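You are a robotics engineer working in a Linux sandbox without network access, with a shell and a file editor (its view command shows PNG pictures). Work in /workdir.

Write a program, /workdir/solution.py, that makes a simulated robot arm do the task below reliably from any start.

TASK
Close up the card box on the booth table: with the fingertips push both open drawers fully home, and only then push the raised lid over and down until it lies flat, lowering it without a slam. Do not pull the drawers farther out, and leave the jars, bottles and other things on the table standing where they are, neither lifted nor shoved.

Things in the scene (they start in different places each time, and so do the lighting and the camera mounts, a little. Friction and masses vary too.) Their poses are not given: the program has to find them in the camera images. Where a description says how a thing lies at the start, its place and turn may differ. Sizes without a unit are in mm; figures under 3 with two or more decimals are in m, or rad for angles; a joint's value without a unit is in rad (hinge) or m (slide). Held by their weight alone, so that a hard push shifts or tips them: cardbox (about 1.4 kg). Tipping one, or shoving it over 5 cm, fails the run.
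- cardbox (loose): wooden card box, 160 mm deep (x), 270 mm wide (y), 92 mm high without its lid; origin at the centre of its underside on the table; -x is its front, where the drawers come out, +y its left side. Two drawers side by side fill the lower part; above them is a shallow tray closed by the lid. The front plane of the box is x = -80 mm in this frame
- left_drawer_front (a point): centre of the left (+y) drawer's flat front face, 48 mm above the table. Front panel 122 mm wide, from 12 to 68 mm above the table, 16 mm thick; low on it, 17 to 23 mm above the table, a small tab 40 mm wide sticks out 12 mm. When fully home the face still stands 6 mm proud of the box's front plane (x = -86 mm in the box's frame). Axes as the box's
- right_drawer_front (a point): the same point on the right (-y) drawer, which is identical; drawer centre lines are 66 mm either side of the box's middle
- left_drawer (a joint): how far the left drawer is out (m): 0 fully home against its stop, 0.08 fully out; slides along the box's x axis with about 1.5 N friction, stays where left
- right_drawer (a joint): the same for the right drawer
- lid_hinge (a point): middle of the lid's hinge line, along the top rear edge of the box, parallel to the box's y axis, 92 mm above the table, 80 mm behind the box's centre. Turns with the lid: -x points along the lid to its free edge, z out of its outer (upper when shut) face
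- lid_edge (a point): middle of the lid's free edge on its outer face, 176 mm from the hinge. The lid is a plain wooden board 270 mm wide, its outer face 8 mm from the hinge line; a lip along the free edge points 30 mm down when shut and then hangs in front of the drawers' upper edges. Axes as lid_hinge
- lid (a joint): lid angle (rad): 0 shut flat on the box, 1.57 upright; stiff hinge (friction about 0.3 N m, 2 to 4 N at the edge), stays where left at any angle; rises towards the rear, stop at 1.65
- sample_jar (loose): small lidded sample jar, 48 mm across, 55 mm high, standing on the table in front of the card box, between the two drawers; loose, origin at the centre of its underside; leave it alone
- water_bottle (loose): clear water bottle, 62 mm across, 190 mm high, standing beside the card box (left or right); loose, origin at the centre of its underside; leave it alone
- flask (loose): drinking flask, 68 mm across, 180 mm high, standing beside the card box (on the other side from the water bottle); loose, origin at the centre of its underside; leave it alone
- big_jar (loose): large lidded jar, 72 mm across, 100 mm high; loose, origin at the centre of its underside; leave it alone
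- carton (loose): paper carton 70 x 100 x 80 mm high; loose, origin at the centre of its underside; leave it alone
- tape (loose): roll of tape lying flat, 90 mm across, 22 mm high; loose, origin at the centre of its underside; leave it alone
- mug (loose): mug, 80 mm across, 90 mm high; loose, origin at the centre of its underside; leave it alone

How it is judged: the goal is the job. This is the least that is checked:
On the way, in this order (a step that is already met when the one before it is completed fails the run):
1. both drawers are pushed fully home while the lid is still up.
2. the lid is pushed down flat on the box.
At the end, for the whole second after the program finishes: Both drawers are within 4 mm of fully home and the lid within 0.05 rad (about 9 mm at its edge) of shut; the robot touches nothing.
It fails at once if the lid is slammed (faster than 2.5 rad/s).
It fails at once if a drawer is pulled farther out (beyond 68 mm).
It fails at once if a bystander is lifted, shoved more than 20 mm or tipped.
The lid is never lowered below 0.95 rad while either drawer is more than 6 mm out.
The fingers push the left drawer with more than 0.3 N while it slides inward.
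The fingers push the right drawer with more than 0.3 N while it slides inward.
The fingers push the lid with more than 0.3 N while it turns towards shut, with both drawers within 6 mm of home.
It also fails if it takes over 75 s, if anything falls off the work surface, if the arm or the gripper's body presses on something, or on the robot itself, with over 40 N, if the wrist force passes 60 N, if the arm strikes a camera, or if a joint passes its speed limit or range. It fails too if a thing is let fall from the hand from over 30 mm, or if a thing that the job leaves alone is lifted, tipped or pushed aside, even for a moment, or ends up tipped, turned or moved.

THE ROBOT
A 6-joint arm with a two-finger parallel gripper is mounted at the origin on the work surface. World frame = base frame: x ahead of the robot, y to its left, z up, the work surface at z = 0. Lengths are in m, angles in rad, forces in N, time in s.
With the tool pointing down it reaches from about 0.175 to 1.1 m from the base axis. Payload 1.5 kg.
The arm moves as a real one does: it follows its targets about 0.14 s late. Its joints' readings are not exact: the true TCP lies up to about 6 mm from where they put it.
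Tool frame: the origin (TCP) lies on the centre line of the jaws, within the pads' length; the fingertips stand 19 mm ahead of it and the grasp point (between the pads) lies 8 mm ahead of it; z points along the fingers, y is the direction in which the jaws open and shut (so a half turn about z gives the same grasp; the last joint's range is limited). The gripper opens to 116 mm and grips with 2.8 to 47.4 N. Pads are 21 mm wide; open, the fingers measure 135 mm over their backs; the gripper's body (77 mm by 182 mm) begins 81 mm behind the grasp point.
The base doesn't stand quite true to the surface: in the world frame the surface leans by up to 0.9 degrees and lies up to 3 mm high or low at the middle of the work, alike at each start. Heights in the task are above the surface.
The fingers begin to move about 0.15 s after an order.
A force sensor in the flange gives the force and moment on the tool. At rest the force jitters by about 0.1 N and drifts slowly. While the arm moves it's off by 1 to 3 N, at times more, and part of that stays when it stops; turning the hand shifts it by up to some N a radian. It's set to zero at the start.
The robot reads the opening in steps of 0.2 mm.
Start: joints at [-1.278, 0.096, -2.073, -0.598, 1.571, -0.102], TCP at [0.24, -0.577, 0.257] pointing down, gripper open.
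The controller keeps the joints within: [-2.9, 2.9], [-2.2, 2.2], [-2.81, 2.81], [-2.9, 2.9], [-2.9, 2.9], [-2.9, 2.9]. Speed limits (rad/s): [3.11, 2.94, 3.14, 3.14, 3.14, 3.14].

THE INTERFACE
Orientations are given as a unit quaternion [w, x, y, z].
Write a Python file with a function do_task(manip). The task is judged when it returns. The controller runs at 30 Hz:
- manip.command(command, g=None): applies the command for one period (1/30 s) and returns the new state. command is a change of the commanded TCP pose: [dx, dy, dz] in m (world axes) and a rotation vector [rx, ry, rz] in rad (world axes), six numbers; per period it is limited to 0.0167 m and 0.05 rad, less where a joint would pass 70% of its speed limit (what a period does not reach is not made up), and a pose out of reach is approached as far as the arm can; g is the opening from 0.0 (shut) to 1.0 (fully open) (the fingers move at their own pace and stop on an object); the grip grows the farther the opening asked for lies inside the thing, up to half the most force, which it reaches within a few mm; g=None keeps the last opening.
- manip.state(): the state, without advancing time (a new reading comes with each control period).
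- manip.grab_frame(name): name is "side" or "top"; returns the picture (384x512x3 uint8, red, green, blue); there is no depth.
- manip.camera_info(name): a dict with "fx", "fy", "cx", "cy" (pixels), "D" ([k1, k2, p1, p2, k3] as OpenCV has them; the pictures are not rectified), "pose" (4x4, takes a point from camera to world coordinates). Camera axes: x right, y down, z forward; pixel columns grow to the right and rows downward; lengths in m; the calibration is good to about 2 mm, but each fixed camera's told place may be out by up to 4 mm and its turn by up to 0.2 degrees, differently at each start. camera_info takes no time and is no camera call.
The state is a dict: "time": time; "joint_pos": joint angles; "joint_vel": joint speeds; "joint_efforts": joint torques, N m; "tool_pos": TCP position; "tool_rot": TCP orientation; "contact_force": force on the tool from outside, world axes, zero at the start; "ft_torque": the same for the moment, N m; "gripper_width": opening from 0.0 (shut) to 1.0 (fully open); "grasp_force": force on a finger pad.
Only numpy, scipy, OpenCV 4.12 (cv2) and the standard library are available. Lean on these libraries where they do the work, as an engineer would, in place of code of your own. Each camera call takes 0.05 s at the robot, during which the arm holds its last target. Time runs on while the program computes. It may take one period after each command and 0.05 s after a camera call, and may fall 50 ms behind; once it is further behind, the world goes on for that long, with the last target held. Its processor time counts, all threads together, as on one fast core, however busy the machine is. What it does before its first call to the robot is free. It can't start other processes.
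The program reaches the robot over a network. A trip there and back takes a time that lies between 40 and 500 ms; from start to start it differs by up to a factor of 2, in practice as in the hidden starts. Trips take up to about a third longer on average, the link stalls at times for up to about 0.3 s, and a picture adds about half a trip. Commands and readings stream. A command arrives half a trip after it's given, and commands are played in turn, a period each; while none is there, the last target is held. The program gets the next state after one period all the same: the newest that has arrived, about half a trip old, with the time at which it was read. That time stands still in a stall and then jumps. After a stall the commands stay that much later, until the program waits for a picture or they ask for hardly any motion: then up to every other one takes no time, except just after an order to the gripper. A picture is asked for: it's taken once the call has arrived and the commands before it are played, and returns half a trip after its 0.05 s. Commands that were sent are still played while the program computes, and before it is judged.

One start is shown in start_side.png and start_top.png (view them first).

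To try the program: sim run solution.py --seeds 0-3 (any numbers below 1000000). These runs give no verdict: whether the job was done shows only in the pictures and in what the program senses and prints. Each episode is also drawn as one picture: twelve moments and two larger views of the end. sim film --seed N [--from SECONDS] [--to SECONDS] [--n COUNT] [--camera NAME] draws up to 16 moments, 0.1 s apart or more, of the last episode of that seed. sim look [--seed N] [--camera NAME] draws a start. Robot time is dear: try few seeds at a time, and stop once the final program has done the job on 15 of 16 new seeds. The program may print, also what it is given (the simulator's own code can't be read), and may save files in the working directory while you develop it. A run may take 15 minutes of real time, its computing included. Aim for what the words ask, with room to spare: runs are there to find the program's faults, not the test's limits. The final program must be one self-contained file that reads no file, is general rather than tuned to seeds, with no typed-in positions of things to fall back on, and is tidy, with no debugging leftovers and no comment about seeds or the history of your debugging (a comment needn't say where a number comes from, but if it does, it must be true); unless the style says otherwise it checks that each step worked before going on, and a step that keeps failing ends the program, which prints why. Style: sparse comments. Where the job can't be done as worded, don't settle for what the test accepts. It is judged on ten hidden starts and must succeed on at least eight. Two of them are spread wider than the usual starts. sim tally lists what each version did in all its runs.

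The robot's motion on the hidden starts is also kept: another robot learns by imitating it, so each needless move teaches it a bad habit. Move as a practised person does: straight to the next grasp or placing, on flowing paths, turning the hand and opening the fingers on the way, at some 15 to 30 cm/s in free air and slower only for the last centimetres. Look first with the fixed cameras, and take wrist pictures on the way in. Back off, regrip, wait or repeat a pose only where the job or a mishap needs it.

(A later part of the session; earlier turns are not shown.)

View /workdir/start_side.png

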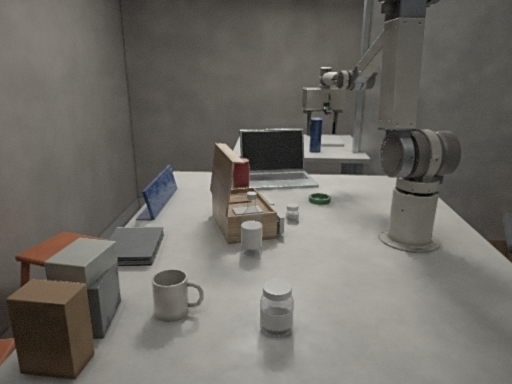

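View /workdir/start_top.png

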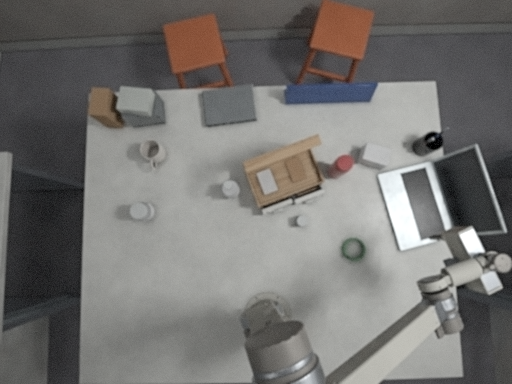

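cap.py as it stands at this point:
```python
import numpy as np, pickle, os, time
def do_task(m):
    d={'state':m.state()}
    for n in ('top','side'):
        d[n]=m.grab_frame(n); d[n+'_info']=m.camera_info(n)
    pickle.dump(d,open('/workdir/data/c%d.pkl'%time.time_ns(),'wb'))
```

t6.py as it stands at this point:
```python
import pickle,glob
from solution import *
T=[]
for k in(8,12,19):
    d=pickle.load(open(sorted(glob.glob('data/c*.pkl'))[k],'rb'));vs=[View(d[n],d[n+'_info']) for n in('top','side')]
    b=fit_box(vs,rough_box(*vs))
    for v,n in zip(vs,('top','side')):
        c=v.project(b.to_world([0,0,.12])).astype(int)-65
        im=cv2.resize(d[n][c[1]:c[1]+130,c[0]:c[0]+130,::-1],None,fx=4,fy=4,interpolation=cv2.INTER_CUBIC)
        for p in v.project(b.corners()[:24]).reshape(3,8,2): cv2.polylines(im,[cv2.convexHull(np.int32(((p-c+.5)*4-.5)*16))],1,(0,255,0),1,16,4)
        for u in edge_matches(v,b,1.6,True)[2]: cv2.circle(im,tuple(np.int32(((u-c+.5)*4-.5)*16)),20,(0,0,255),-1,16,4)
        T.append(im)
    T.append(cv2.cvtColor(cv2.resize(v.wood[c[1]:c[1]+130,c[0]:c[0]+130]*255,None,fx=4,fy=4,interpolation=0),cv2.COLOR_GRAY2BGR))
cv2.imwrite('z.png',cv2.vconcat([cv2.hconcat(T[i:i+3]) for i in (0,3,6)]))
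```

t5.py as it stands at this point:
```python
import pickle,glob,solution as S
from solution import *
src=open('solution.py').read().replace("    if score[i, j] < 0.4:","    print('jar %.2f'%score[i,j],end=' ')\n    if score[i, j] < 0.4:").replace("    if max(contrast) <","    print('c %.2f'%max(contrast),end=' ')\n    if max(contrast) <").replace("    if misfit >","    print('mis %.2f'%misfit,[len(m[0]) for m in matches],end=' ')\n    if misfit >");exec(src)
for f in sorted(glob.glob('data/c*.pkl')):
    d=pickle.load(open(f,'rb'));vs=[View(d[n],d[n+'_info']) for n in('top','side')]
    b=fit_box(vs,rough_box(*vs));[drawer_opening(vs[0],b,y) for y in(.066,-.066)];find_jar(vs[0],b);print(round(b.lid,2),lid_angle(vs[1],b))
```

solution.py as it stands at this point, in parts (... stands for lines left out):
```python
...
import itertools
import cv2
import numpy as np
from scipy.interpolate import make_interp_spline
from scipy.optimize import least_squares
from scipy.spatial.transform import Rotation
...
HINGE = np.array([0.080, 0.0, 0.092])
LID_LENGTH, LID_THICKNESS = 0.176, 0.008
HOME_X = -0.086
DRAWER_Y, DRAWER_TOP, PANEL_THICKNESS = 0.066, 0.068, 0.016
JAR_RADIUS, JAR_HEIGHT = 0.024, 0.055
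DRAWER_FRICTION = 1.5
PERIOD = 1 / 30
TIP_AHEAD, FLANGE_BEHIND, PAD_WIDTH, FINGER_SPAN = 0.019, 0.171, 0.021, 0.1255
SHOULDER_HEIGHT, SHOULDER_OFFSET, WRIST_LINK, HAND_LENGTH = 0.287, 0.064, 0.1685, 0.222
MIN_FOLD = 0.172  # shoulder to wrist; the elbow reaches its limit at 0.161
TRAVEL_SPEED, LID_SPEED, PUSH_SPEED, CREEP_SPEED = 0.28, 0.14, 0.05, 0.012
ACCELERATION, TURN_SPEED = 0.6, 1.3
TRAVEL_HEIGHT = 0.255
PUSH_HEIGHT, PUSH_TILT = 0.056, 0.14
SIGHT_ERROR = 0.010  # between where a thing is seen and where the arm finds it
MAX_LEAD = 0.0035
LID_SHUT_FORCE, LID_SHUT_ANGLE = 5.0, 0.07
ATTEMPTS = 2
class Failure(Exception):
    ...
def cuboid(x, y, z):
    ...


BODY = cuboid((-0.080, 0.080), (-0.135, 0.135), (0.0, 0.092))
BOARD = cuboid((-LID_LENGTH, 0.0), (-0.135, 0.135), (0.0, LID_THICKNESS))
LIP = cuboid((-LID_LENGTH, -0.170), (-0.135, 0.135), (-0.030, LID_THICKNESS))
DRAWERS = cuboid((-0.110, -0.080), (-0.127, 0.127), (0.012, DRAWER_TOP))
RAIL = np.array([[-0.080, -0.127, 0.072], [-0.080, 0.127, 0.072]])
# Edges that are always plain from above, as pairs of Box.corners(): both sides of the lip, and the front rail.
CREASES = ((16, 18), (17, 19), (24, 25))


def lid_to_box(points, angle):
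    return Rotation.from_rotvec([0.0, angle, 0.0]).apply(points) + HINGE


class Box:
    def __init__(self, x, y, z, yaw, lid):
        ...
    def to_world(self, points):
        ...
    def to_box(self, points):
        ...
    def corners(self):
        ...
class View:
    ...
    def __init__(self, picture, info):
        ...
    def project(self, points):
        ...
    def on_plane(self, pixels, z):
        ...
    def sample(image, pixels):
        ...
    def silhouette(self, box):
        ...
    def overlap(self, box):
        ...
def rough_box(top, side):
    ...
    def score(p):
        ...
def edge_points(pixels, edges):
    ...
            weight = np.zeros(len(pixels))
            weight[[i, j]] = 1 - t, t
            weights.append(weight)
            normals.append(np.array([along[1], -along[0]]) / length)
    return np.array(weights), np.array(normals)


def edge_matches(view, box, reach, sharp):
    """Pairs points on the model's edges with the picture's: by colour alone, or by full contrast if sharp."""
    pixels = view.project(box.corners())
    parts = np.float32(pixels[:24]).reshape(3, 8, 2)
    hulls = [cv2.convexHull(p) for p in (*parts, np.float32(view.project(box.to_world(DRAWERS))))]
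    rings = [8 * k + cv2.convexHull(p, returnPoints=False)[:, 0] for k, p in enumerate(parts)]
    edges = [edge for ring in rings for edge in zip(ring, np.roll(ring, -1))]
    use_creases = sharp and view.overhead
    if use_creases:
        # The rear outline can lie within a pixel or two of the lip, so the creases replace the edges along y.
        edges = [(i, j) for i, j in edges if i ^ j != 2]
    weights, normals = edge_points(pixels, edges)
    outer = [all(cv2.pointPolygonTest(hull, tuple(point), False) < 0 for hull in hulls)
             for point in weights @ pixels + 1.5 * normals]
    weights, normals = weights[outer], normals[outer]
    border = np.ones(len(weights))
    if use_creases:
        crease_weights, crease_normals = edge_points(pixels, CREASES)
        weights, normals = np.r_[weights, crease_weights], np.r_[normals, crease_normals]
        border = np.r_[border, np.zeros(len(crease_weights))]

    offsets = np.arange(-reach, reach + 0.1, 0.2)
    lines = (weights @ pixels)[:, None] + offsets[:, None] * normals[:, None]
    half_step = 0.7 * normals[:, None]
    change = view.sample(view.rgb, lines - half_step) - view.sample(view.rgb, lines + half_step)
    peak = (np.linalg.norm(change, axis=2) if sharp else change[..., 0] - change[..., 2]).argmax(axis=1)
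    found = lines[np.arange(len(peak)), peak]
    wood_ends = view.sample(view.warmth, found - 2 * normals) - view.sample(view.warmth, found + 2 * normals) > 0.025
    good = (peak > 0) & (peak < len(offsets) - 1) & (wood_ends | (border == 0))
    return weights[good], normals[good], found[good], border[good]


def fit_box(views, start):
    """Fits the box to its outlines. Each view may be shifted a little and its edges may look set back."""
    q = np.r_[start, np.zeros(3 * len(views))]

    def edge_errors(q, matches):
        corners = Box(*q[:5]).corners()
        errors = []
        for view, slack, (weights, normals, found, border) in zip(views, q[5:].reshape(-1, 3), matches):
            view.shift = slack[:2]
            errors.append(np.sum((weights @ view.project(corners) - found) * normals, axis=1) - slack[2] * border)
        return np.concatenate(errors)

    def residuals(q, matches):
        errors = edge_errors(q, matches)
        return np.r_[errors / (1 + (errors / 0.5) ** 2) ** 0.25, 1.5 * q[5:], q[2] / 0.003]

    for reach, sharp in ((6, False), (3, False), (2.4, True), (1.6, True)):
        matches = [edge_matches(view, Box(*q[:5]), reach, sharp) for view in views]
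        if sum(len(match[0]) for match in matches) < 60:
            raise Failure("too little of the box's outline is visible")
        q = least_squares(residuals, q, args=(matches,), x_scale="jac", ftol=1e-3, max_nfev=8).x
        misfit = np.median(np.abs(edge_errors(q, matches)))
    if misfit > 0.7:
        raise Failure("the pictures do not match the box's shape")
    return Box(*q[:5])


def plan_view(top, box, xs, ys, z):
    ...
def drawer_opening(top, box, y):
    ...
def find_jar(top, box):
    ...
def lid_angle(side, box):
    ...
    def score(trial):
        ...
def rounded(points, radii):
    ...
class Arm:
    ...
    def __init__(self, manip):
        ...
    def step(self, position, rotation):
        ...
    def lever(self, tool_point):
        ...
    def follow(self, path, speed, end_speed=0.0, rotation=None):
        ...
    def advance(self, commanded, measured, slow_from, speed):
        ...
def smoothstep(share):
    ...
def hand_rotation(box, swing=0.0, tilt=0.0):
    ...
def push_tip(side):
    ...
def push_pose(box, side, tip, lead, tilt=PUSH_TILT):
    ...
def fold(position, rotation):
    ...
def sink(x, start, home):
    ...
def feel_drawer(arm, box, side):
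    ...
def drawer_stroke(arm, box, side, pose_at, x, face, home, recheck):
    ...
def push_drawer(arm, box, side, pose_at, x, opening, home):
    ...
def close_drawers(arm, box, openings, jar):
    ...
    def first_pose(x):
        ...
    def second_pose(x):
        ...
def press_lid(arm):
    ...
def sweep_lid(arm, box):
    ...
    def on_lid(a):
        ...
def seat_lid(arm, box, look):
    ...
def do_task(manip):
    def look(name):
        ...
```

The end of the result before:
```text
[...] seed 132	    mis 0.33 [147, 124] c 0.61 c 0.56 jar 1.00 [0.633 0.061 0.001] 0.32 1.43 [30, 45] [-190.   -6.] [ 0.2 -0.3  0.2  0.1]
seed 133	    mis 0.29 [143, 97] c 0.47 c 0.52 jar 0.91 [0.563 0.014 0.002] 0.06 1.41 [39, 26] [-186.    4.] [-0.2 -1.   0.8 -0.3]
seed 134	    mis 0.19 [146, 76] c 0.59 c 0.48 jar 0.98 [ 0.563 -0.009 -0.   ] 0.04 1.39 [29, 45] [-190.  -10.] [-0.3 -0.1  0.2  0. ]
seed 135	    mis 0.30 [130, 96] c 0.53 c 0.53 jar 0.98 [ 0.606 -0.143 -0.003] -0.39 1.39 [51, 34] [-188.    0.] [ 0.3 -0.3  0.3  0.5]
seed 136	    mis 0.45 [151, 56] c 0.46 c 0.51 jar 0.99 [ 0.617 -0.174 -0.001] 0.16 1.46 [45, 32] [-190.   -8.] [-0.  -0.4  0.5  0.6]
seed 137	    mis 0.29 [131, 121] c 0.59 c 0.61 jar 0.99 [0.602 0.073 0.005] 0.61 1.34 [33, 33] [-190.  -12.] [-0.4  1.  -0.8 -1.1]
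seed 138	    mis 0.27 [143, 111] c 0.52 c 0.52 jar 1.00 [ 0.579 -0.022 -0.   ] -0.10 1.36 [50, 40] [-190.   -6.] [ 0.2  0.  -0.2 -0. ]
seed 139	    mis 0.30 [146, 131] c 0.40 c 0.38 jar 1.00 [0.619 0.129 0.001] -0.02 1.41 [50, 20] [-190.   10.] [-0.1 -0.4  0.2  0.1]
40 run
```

```bash
cd /workdir; for s in 125 136 124 121; do sim run cap.py --seeds $s-$s >/dev/null; done; sed -i 's/for k in(8,12,19)/for k in(24,25,26)/' t6.py; python t6.py
```

View /workdir/z.png

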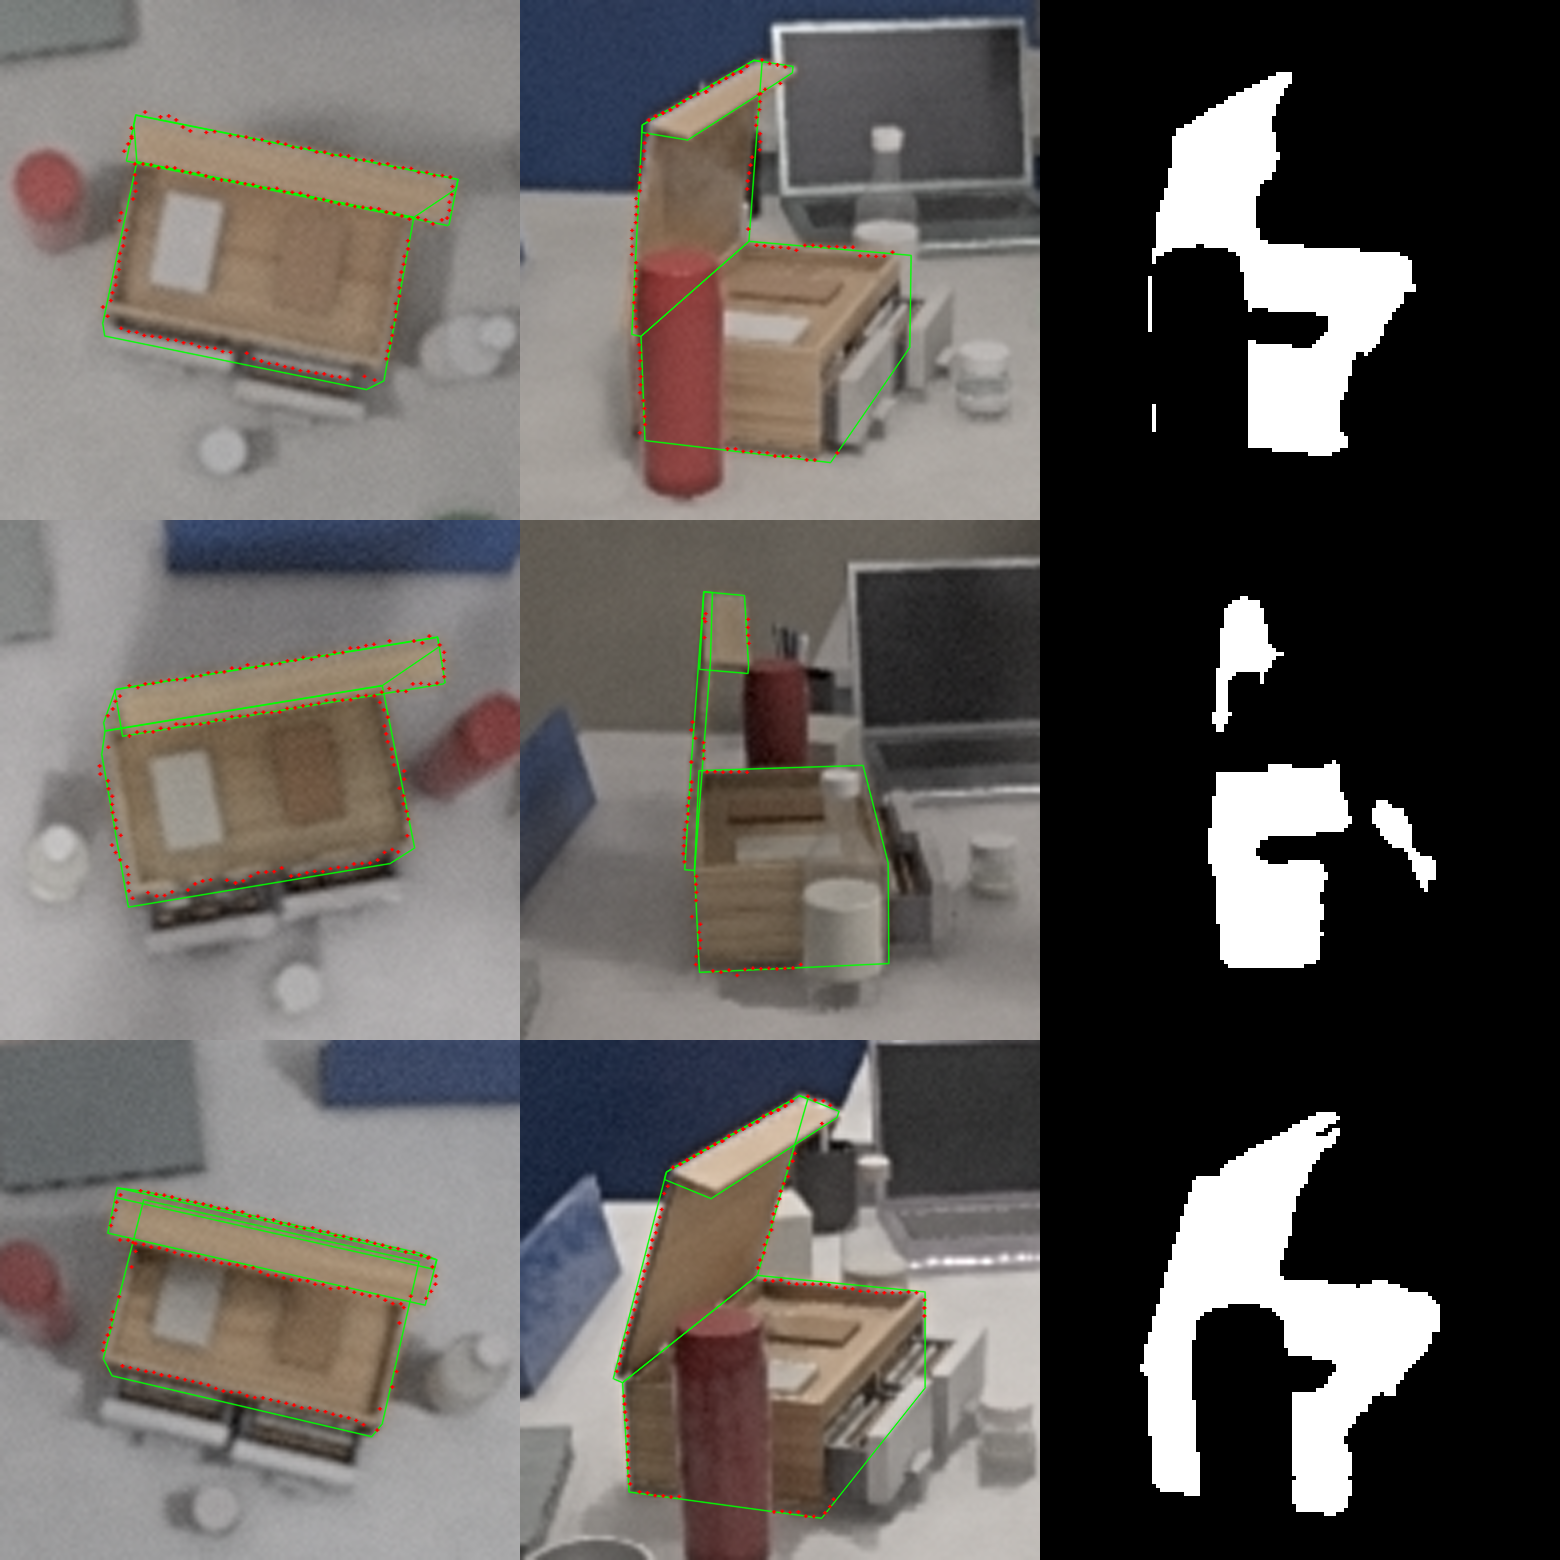

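```bash
cd /workdir; cat > t8.py <<'E'
import pickle,glob
from solution import *
T=[]
for k,f in enumerate(sorted(glob.glob('data/c*.pkl'))):
    d=pickle.load(open(f,'rb'));vs=[View(d[n],d[n+'_info']) for n in('top','side')];top=vs[0]
    b=fit_box(vs,rough_box(*vs));im=np.full((200,480,3),255,np.uint8);cv2.putText(im,str(k),(2,14),0,.5,0)
    x,y=np.meshgrid(np.arange(-.03,.03,.0005),np.linspace(-.11,.11,60),indexing='ij')
    P=top.sample(top.rgb,top.project(b.to_world(np.dstack([x-.08,y,x*0+.072])))).mean(1)
    x,y=np.meshgrid(np.arange(-.056,.034,.0005),np.linspace(-.11,.11,60),indexing='ij')
    Q=top.sample(top.rgb,top.project(b.to_world(lid_to_box(np.dstack([x*0-.176,y,x]).reshape(-1,3),b.lid)).reshape(x.shape+(3,)))).mean(1)
    for A,o,s in((P,0,2),(Q,250,1.25)):
        for v,c in((A[:,0],(0,0,255)),((A[:,0]-A[:,2])*3,(0,160,0))): cv2.polylines(im,[np.int32(np.c_[o+np.arange(len(v))*s,190-v*130])],0,c,1,16)
    for u in(120,250+52*1.25,250+128*1.25): cv2.line(im,(int(u),0),(int(u),200),(150,150,150))
    im[-1]=0;im[:,-1]=0;T.append(im)
cv2.imwrite('z.png',cv2.vconcat([cv2.hconcat(T[i:i+4]) for i in range(0,28,4)]))
E
python t8.py
```

View /workdir/z.png

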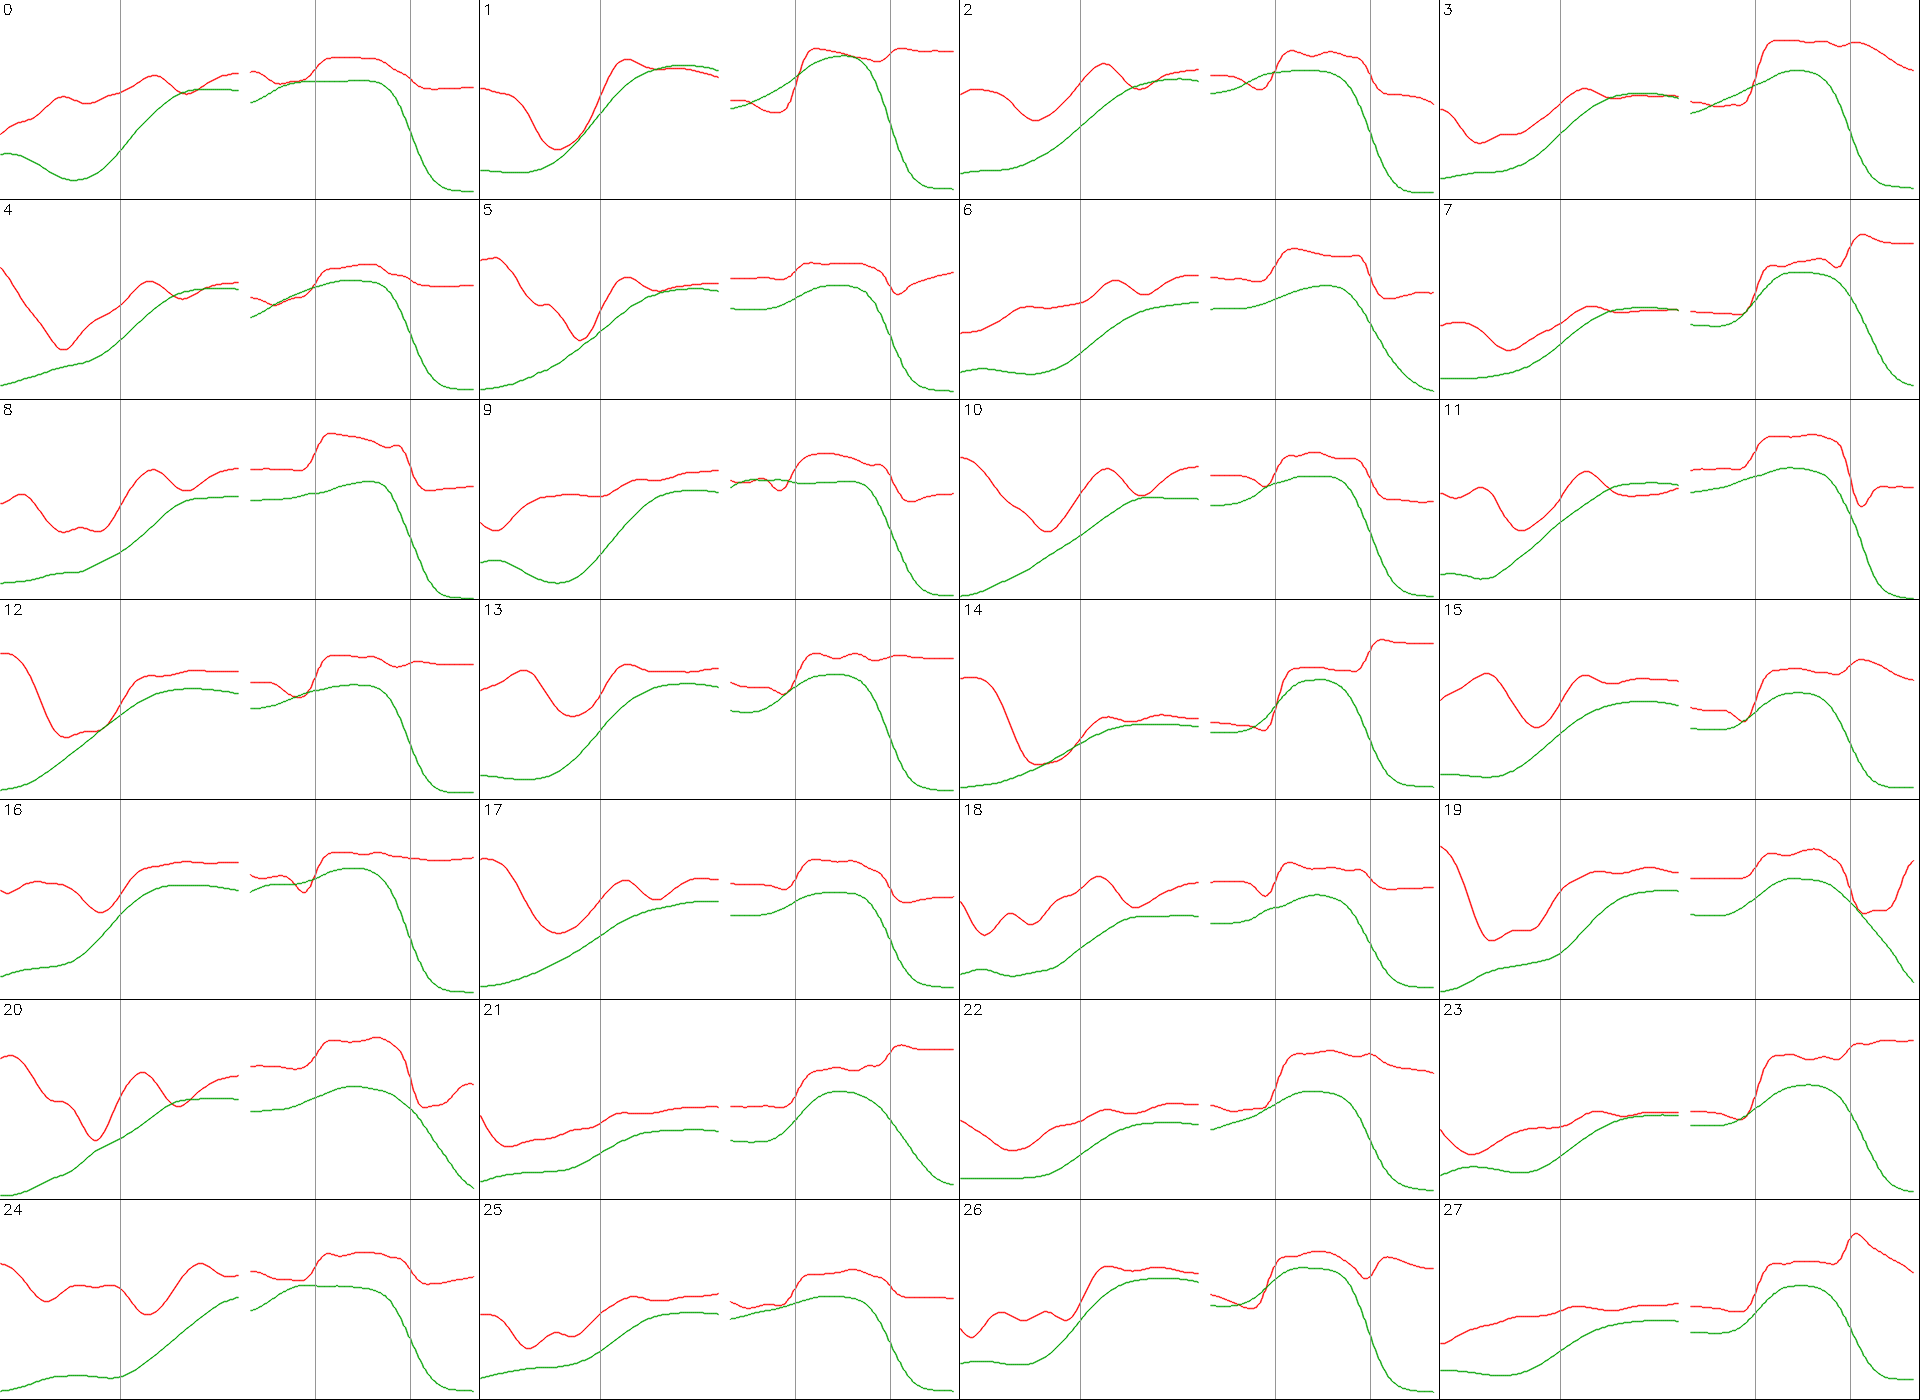

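```bash
cd /workdir; cp solution.py prev.py; python - <<'E'
s=open('solution.py').read()
def rep(a,b):
    global s
    assert s.count(a)==1,a
    s=s.replace(a,b)
rep('''# Edges that are always plain from above, as pairs of Box.corners(): both sides of the lip, and the front rail.
CREASES = ((16, 18), (17, 19), (24, 25))
''','''# Edges as pairs of Box.corners().
LIP_EDGES, RAIL_EDGE = ((16, 18), (17, 19)), (24, 25)
''')
a=s.index("def edge_matches");b=s.index("def fit_box")
s=s[:a]+'''def outline_points(view, box, pixels, skip_long_edges):
    """Edge points on the wood's outer border, leaving out where the drawers may hide it."""
    parts = np.float32(pixels[:24]).reshape(3, 8, 2)
    hulls = [cv2.convexHull(p) for p in (*parts, np.float32(view.project(box.to_world(DRAWERS))))]
    rings = [8 * k + cv2.convexHull(p, returnPoints=False)[:, 0] for k, p in enumerate(parts)]
    edges = [(i, j) for ring in rings for i, j in zip(ring, np.roll(ring, -1)) if not (skip_long_edges and i ^ j == 2)]
    weights, normals = edge_points(pixels, edges)
    outer = [all(cv2.pointPolygonTest(hull, tuple(point), False) < 0 for hull in hulls)
             for point in weights @ pixels + 1.5 * normals]
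    return weights[outer], normals[outer]


def edge_matches(view, box, reach, sharp):
    """Pairs points on the model's edges with the picture's: by colour alone, or by full contrast if sharp."""
    pixels = view.project(box.corners())

    def search(weights, normals, reach, by_contrast, border):
        offsets = np.arange(-reach, reach + 0.1, 0.2)
        lines = (weights @ pixels)[:, None] + offsets[:, None] * normals[:, None]
        half_step = (0.7 if by_contrast else 1.5) * normals[:, None]
        change = view.sample(view.rgb, lines - half_step) - view.sample(view.rgb, lines + half_step)
        peak = (np.linalg.norm(change, axis=2) if by_contrast else change[..., 0] - change[..., 2]).argmax(axis=1)
        found = lines[np.arange(len(peak)), peak]
        good = (peak > 0) & (peak < len(offsets) - 1)
        if border:
            inside, outside = (view.sample(view.warmth, found + step * normals) for step in (-2, 2))
            good &= inside > outside + 0.025
        return weights[good], normals[good], found[good], np.full(good.sum(), border)

    # From above, the rear outline can lie within a pixel or two of the lip, so the lip's own edges replace it.
    use_lip = sharp and view.overhead
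    groups = [search(*outline_points(view, box, pixels, use_lip), reach, sharp, border=True)]
    if use_lip:
        groups.append(search(*edge_points(pixels, LIP_EDGES), reach, True, border=False))
    if view.overhead:
        groups.append(search(*edge_points(pixels, [RAIL_EDGE]), max(reach, 4), False, border=False))
    return [np.concatenate(column) for column in zip(*groups)]


'''+s[b:]
open('solution.py','w').write(s)
E
cat > t9.py <<'E'
import pickle,glob,numpy as np,solution,prev
np.set_printoptions(suppress=True,precision=1,floatmode='fixed',linewidth=200)
felt={0:(46.5,50.5),2:(28.5,48.5),1:(29,52.5),3:(49,38),4:(42,33),5:(22.7,34),6:(55,50.6),7:(30.3,50),8:(50,35),9:(46,52.6),10:(25.7,36)}
for k,f in enumerate(sorted(glob.glob('data/c*.pkl'))):
    d=pickle.load(open(f,'rb'));print(k,end=' ')
    for S in(prev,solution):
        vs=[S.View(d[n],d[n+'_info']) for n in('top','side')];b=S.fit_box(vs,S.rough_box(*vs))
        o=np.array([S.drawer_opening(vs[0],b,y) for y in(.066,-.066)])*1e3
        print(b.origin[:2]*1e3,'%.3f %.2f'%(b.yaw,b.lid),o,'%.0f'%(S.find_jar(vs[0],b)[0]*1e3),np.array(felt[k])-o if k in felt else '',end=' | ')
    print()
E
python t9.py
```

```text
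0 [ 622.8 -142.5] -0.172 1.37 [44.0 48.0] -186 [2.5 2.5] | [ 623.5 -142.6] -0.174 1.36 [46.0 50.0] -188 [0.5 0.5] | 
1 [570.4 130.1] 0.144 1.39 [28.0 51.0] -198 [1.0 1.5] | [569.9 129.9] 0.143 1.40 [27.0 50.0] -196 [2.0 2.5] | 
2 [634.8 -28.5] 0.187 1.33 [27.0 47.0] -190 [1.5 1.5] | [635.2 -28.5] 0.187 1.33 [28.0 48.0] -192 [0.5 0.5] | 
3 [599.3 111.7] 0.303 1.39 [47.0 34.0] -184 [2.0 4.0] | [599.1 112.5] 0.304 1.39 [47.0 34.0] -184 [2.0 4.0] | 
4 [588.1 -45.2] -0.566 1.42 [37.0 28.0] -192 [5.0 5.0] | [589.6 -47.3] -0.560 1.40 [40.0 32.0] -196 [2.0 1.0] | 
5 [533.9 -49.5] -0.009 1.31 [18.0 30.0] -194 [4.7 4.0] | [533.4 -49.4] -0.008 1.32 [17.0 29.0] -192 [5.7 5.0] | 
6 [597.6  63.3] 0.513 1.24 [49.0 44.0] -184 [6.0 6.6] | [600.7  65.2] 0.513 1.22 [53.0 47.0] -188 [2.0 3.6] | 
7 [601.9  95.0] 0.143 1.21 [28.0 48.0] -186 [2.3 2.0] | [602.0  95.1] 0.143 1.20 [28.0 48.0] -186 [2.3 2.0] | 
8 [565.2 100.1] 0.218 1.34 [44.0 27.0] -188 [6.0 8.0] | [570.1 101.6] 0.220 1.30 [51.0 34.0] -194 [-1.0  1.0] | 
9 [634.5  14.0] -0.061 1.43 [41.0 49.0] -186 [5.0 3.6] | [635.4  13.9] -0.062 1.42 [43.0 51.0] -188 [3.0 1.6] | 
10 [626.9 -45.1] -0.182 1.33 [22.0 32.0] -186 [3.7 4.0] | [627.7 -45.3] -0.178 1.32 [23.0 33.0] -188 [2.7 3.0] | 
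11 [628.6  11.5] 0.011 1.22 [24.0 51.0] -194  | [627.8  11.5] 0.010 1.23 [23.0 49.0] -194  | 
12 [586.3 122.3] 0.170 1.36 [31.0 27.0] -196  | [584.4 122.2] 0.167 1.38 [28.0 24.0] -192  | 
13 [590.7 129.7] -0.044 1.36 [22.0 52.0] -196  | [590.3 129.5] -0.045 1.36 [20.0 50.0] -194  | 
14 [572.2 -84.3] -0.229 1.33 [25.0 28.0] -190  | [571.8 -83.7] -0.227 1.34 [24.0 27.0] -188  | 
15 [608.1 111.6] 0.357 1.31 [50.0 20.0] -194  | [606.6 111.0] 0.357 1.32 [47.0 18.0] -190  | 
16 [ 626.5 -126.1] 0.060 1.41 [42.0 21.0] -188  | [ 625.0 -125.6] 0.056 1.42 [40.0 18.0] -186  | 
17 [ 548.9 -162.4] -0.365 1.32 [25.0 31.0] -188  | [ 549.3 -162.9] -0.359 1.32 [25.0 31.0] -188  | 
18 [563.0  97.6] -0.110 1.37 [51.0 37.0] -190  | [563.2  97.6] -0.110 1.37 [51.0 38.0] -190  | 
19 [ 581.1 -180.0] 0.169 1.23 [33.0 31.0] -186  | [ 584.1 -179.2] 0.171 1.20 [39.0 37.0] -190  | 
20 [564.5  34.1] 0.231 1.24 [31.0 20.0] -184  | [563.5  33.1] 0.185 1.27 [34.0 16.0] -184  | 
21 [608.7 -50.2] 0.617 1.30 [42.0 37.0] -180  | [609.5 -52.0] 0.618 1.30 [42.0 37.0] -182  | 
22 [625.5  18.2] 0.577 1.41 [33.0 52.0] -186  | [625.9  18.5] 0.575 1.41 [34.0 53.0] -186  | 
23 [564.3 -79.3] -0.436 1.27 [38.0 44.0] -188  | [565.2 -80.0] -0.432 1.26 [40.0 47.0] -190  | 
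24 [ 540.9 -100.3] -0.230 1.48 [ 9.0 32.0] -172  | [ 547.2 -101.7] -0.218 1.44 [17.0 41.0] -182  | 
25 [ 617.2 -174.0] 0.158 1.46 [45.0 32.0] -190  | [ 619.6 -172.9] 0.164 1.44 [48.0 36.0] -194  | 
26 [630.0 -33.3] -0.246 1.26 [41.0 52.0] -192  | [629.2 -31.2] -0.249 1.27 [40.0 50.0] -190  | 
27 [616.7 161.2] 0.305 1.23 [52.0 44.0] -188  | [617.1 161.1] 0.306 1.23 [53.0 45.0] -188  |
```

```bash
cd /workdir; sed -i 's/for k in(24,25,26)/for k in(20,24,5)/' t6.py; python t6.py; cat > t10.py <<'E'
import pickle,glob
src=open('solution.py').read().replace("    if misfit >","        print(q.round(3),misfit,[len(m[0]) for m in matches])\n    if misfit >");exec(src)
np.set_printoptions(suppress=True,linewidth=200)
for k in(20,24):
    d=pickle.load(open(sorted(glob.glob('data/c*.pkl'))[k],'rb'));vs=[View(d[n],d[n+'_info']) for n in('top','side')]
    p=rough_box(*vs);print(p);fit_box(vs,p)
E
python t10.py
```

View /workdir/z.png

```text
[0.55442074 0.03186336 0.         0.21525158 1.32      ]
[ 0.558  0.032  0.003  0.204  1.309 -0.225  0.598 -0.04  -0.427 -0.227 -0.489] 0.882324025815105 [151, 107]
[ 0.56   0.033  0.001  0.19   1.319 -0.033  0.862  0.18  -0.683 -0.218  0.092] 0.5306622539508261 [147, 84]
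[ 0.563  0.033  0.001  0.179  1.281 -0.013  0.848  0.434 -0.881 -0.129  0.208] 0.6483189502612363 [115, 74]
[ 0.564  0.033  0.001  0.185  1.267 -0.048  0.954  0.395 -0.938 -0.161  0.145] 0.4446156217006836 [109, 71]
[ 0.55030067 -0.10344874  0.         -0.18438904  1.4       ]
[ 0.548 -0.102  0.002 -0.224  1.431 -0.242  0.168 -0.07  -0.163 -0.176  0.163] 0.3017370464986262 [162, 125]
[ 0.547 -0.101  0.002 -0.225  1.436 -0.198  0.206 -0.072 -0.247 -0.165  0.111] 0.3158812527001292 [165, 128]
[ 0.547 -0.102  0.001 -0.219  1.437  0.095  0.21   0.412 -0.212 -0.15   0.005] 0.42601172836531587 [158, 121]
[ 0.547 -0.102  0.001 -0.218  1.437  0.142  0.239  0.413 -0.254 -0.175  0.045] 0.3862110841463307 [156, 116]
```

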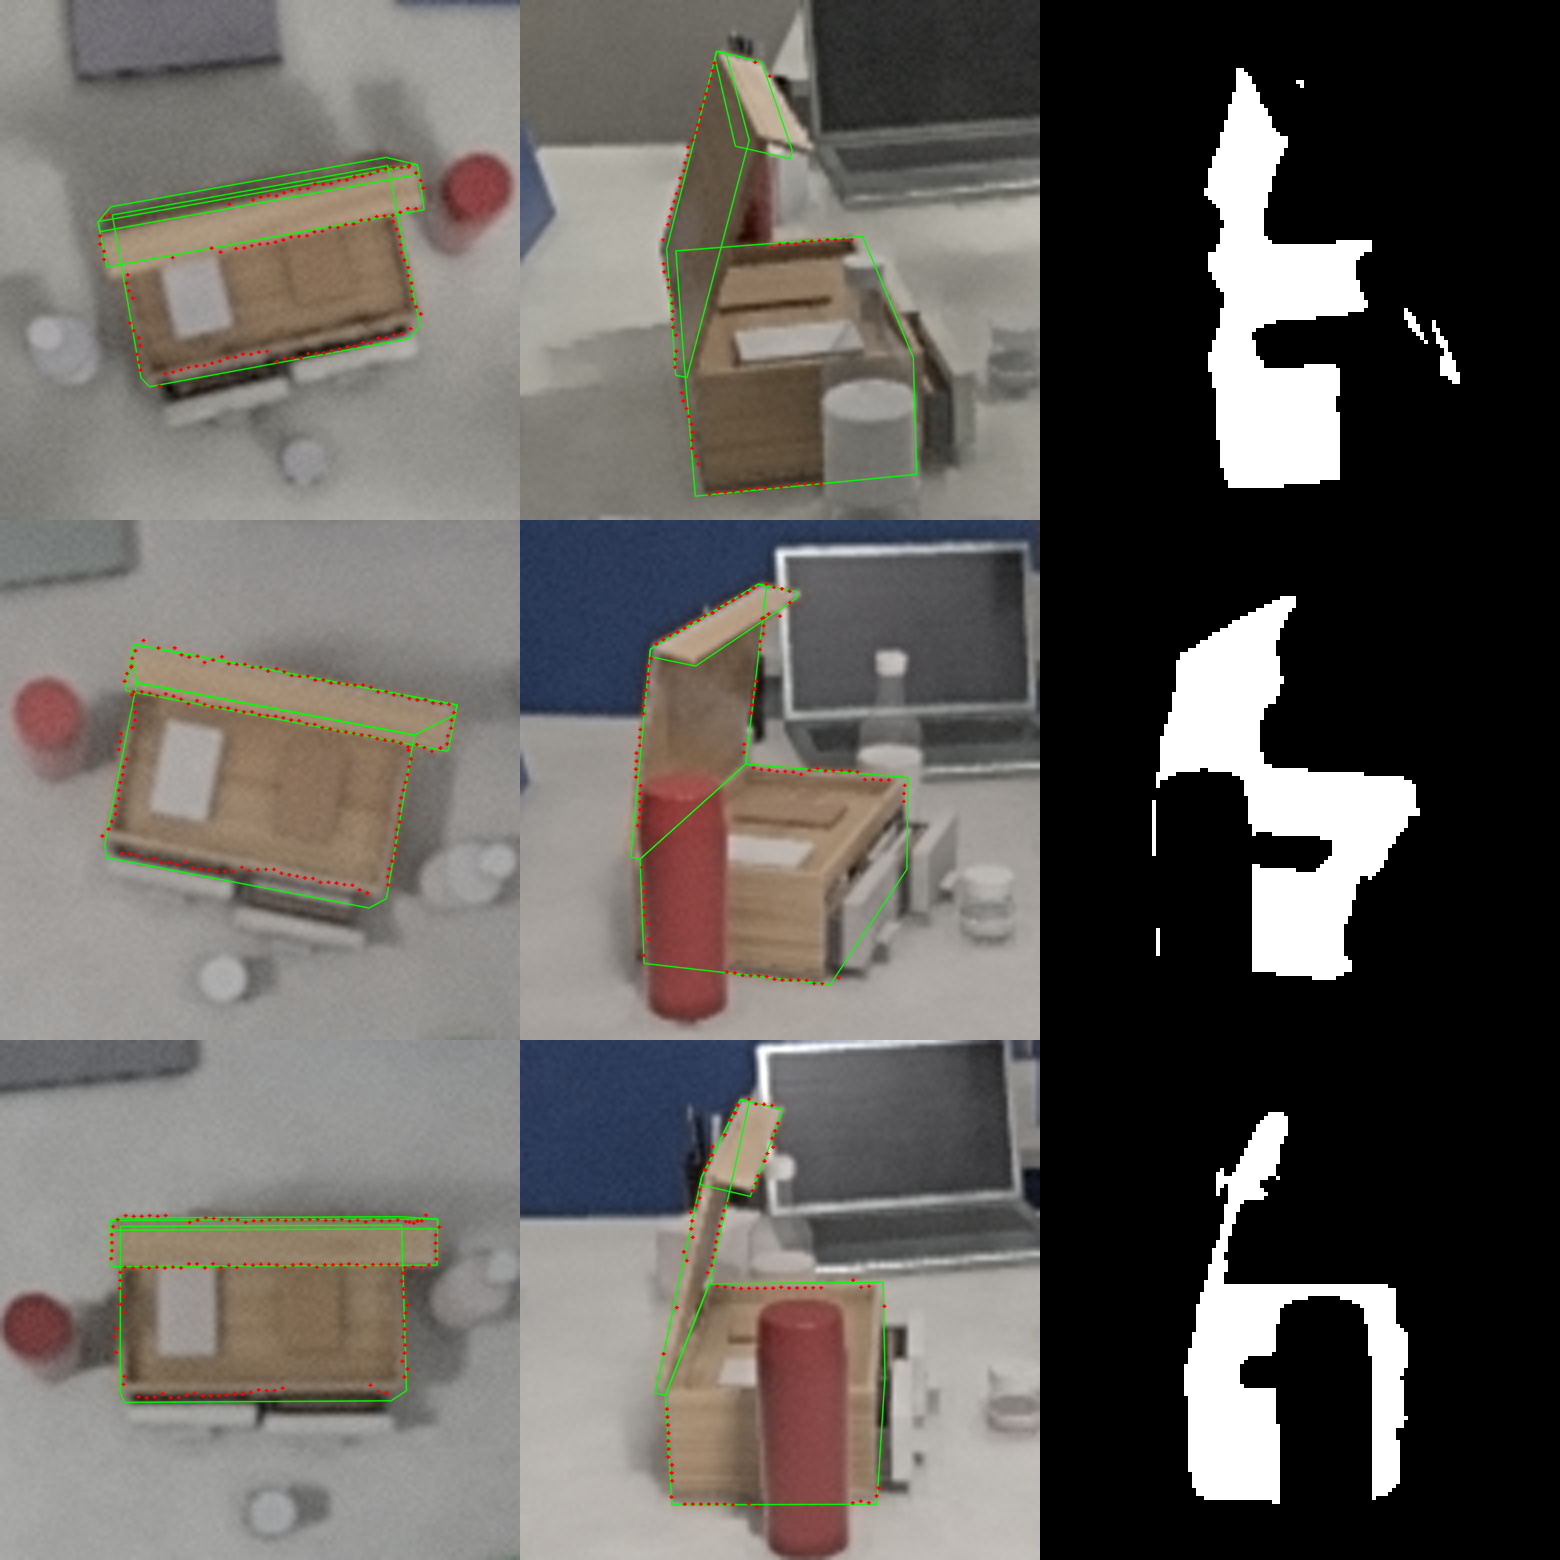

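```bash
cd /workdir; python - <<'E'
s=open('solution.py').read()
def rep(a,b):
    global s
    assert s.count(a)==1,a
    s=s.replace(a,b)
rep('''LIP_EDGES, RAIL_EDGE = ((16, 18), (17, 19)), (24, 25)
''','''LIP_FRONT, LIP_REAR, RAIL_EDGE = (16, 18), (17, 19), (24, 25)
# Weights of red, green and blue that fall at an edge of the wood: its colour, or its colour and brightness.
WOOD_CUE, LIT_WOOD_CUE = (1, 0, -1), (2, 0, -1)
''')
a=s.index("def outline_points");b=s.index("def fit_box")
s=s[:a]+'''def outline_points(view, box, pixels):
    """Edge points on the wood's outer border, leaving out where the drawers may hide it."""
    parts = np.float32(pixels[:24]).reshape(3, 8, 2)
    hulls = [cv2.convexHull(p) for p in (*parts, np.float32(view.project(box.to_world(DRAWERS))))]
    rings = [8 * k + cv2.convexHull(p, returnPoints=False)[:, 0] for k, p in enumerate(parts)]
    edges = [edge for ring in rings for edge in zip(ring, np.roll(ring, -1))]
    if view.overhead:
        # The rear outline is easily confused with the lip, so the edges along y are left out.
        edges = [(i, j) for i, j in edges if i ^ j != 2]
    weights, normals = edge_points(pixels, edges)
    outer = [all(cv2.pointPolygonTest(hull, tuple(point), False) < 0 for hull in hulls)
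             for point in weights @ pixels + 1.5 * normals]
    return weights[outer], normals[outer]


def edge_matches(view, box, reach, sharp):
    """Pairs points on the model's edges with edges in the picture, up to reach pixels away."""
    pixels = view.project(box.corners())
    offsets = np.arange(-reach, reach + 0.1, 0.2)

    def search(weights, normals, cue=None, border=False):
        lines = (weights @ pixels)[:, None] + offsets[:, None] * normals[:, None]
        half_step = (0.7 if cue is None else 1.2) * normals[:, None]
        change = view.sample(view.rgb, lines - half_step) - view.sample(view.rgb, lines + half_step)
        peak = (np.linalg.norm(change, axis=2) if cue is None else change @ cue).argmax(axis=1)
        found = lines[np.arange(len(peak)), peak]
        good = (peak > 0) & (peak < len(offsets) - 1)
        if border:
            inside, outside = (view.sample(view.warmth, found + step * normals) for step in (-2, 2))
            good &= inside > outside + 0.025
        return weights[good], normals[good], found[good], np.full(good.sum(), border)

    groups = [search(*outline_points(view, box, pixels), None if sharp else WOOD_CUE, border=True)]
    if view.overhead:
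        groups.append(search(*edge_points(pixels, [LIP_FRONT, RAIL_EDGE]), LIT_WOOD_CUE))
        if sharp:
            groups.append(search(*edge_points(pixels, [LIP_REAR])))
    return [np.concatenate(column) for column in zip(*groups)]


'''+s[b:]
open('solution.py','w').write(s)
E
python t9.py
cat > t11.py <<'E'
import pickle,glob
from solution import *
np.set_printoptions(suppress=True,precision=1,linewidth=200)
rng=np.random.default_rng(0);E=[]
for k,f in enumerate(sorted(glob.glob('data/c*.pkl'))):
    d=pickle.load(open(f,'rb'));P=[]
    for i in range(5):
        vs=[View(d[n],d[n+'_info']) for n in('top','side')]
        b=fit_box(vs,rough_box(*vs)+(i>0)*rng.normal(size=5)*[.004,.004,0,.025,.04]);P.append(np.r_[b.origin[:2],b.yaw,b.lid]*1e3)
    E.append(np.abs(np.array(P)-P[0]).max(0))
print(np.array(E).T)
E
python t11.py
```

```text
0 [ 622.8 -142.5] -0.172 1.37 [44.0 48.0] -186 [2.5 2.5] | [ 623.5 -142.7] -0.171 1.36 [45.0 49.0] -188 [1.5 1.5] | 
1 [570.4 130.1] 0.144 1.39 [28.0 51.0] -198 [1.0 1.5] | [570.3 130.2] 0.144 1.39 [28.0 51.0] -196 [1.0 1.5] | 
2 [634.8 -28.5] 0.187 1.33 [27.0 47.0] -190 [1.5 1.5] | [634.3 -28.8] 0.186 1.33 [26.0 46.0] -190 [2.5 2.5] | 
3 [599.3 111.7] 0.303 1.39 [47.0 34.0] -184 [2.0 4.0] | [599.0 111.7] 0.303 1.39 [46.0 33.0] -184 [3.0 5.0] | 
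4 [588.1 -45.2] -0.566 1.42 [37.0 28.0] -192 [5.0 5.0] | [588.5 -45.6] -0.568 1.41 [38.0 29.0] -194 [4.0 4.0] | 
5 [533.9 -49.5] -0.009 1.31 [18.0 30.0] -194 [4.7 4.0] | [534.0 -49.5] -0.010 1.31 [19.0 30.0] -194 [3.7 4.0] | 
6 [597.6  63.3] 0.513 1.24 [49.0 44.0] -184 [6.0 6.6] | [600.7  65.2] 0.508 1.22 [53.0 47.0] -188 [2.0 3.6] | 
7 [601.9  95.0] 0.143 1.21 [28.0 48.0] -186 [2.3 2.0] | [601.6  95.0] 0.142 1.21 [28.0 47.0] -186 [2.3 3.0] | 
8 [565.2 100.1] 0.218 1.34 [44.0 27.0] -188 [6.0 8.0] | [566.5 100.3] 0.216 1.33 [45.0 28.0] -188 [5.0 7.0] | 
9 [634.5  14.0] -0.061 1.43 [41.0 49.0] -186 [5.0 3.6] | [635.6  13.9] -0.062 1.42 [44.0 51.0] -188 [2.0 1.6] | 
10 [626.9 -45.1] -0.182 1.33 [22.0 32.0] -186 [3.7 4.0] | [626.8 -45.0] -0.182 1.33 [21.0 32.0] -186 [4.7 4.0] | 
11 [628.6  11.5] 0.011 1.22 [24.0 51.0] -194  | [628.6  11.3] 0.012 1.22 [24.0 51.0] -194  | 
12 [586.3 122.3] 0.170 1.36 [31.0 27.0] -196  | [586.2 122.5] 0.170 1.36 [31.0 27.0] -196  | 
13 [590.7 129.7] -0.044 1.36 [22.0 52.0] -196  | [590.5 129.7] -0.046 1.36 [22.0 52.0] -196  | 
14 [572.2 -84.3] -0.229 1.33 [25.0 28.0] -190  | [572.1 -84.0] -0.230 1.33 [25.0 28.0] -188  | 
15 [608.1 111.6] 0.357 1.31 [50.0 20.0] -194  | [607.8 111.6] 0.359 1.31 [49.0 20.0] -192  | 
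16 [ 626.5 -126.1] 0.060 1.41 [42.0 21.0] -188  | [ 626.7 -126.3] 0.059 1.41 [42.0 21.0] -190  | 
17 [ 548.9 -162.4] -0.365 1.32 [25.0 31.0] -188  | [ 548.8 -162.6] -0.366 1.32 [24.0 30.0] -188  | 
18 [563.0  97.6] -0.110 1.37 [51.0 37.0] -190  | [562.6  97.7] -0.109 1.37 [50.0 36.0] -188  | 
19 [ 581.1 -180.0] 0.169 1.23 [33.0 31.0] -186  | [ 581.3 -179.8] 0.167 1.23 [34.0 32.0] -186  | 
20 [564.5  34.1] 0.231 1.24 [31.0 20.0] -184  | [564.6  34.3] 0.232 1.24 [32.0 20.0] -184  | 
21 [608.7 -50.2] 0.617 1.30 [42.0 37.0] -180  | [609.6 -53.3] 0.612 1.30 [42.0 37.0] -180  | 
22 [625.5  18.2] 0.577 1.41 [33.0 52.0] -186  | [626.1  18.6] 0.578 1.41 [34.0 53.0] -188  | 
23 [564.3 -79.3] -0.436 1.27 [38.0 44.0] -188  | [565.1 -79.8] -0.435 1.26 [40.0 46.0] -190  | 
24 [ 540.9 -100.3] -0.230 1.48 [ 9.0 32.0] -172  | [ 551.6 -102.9] -0.225 1.41 [22.0 46.0] -186  | 
25 [ 617.2 -174.0] 0.158 1.46 [45.0 32.0] -190  | [ 617.7 -174.7] 0.160 1.45 [45.0 32.0] -192  | 
26 [630.0 -33.3] -0.246 1.26 [41.0 52.0] -192  | [629.8 -32.9] -0.247 1.26 [41.0 52.0] -192  | 
27 [616.7 161.2] 0.305 1.23 [52.0 44.0] -188  | [617.0 161.0] 0.304 1.23 [53.0 45.0] -188  | 
[[ 0.1  0.1  0.1  0.1  0.1  0.   0.2  0.4  0.6  0.   0.1  0.2  5.3  0.   0.1  0.2  0.1  0.2  0.1  0.2  0.1  0.9  0.1  0.1  0.2  0.1  0.1  0.2]
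 [ 0.1  0.3  0.9  0.1  0.2  0.1  0.2  0.3  0.1  0.   0.1  0.2  0.7  0.2  0.3  0.3  0.2  0.2  0.1  0.3  0.3  1.1  0.2  0.1  0.2  0.4  0.6  0.2]
 [ 0.3  0.5  0.4  0.6  1.5  1.   1.2  1.4  0.6  0.7  1.1  0.8 50.4  0.6  0.5  0.6  0.5  1.   0.8  0.9  0.5 13.6  0.7  0.5  0.5  0.9  1.2  0.7]
 [ 0.9  0.4  0.7  0.7  1.3  0.7  1.2  2.9  1.8  0.1  1.   0.3 37.7  0.3  0.5  0.4  0.7  0.7  0.8  2.   0.6 56.5  1.1  0.6  0.5  1.4  1.   1. ]]
```

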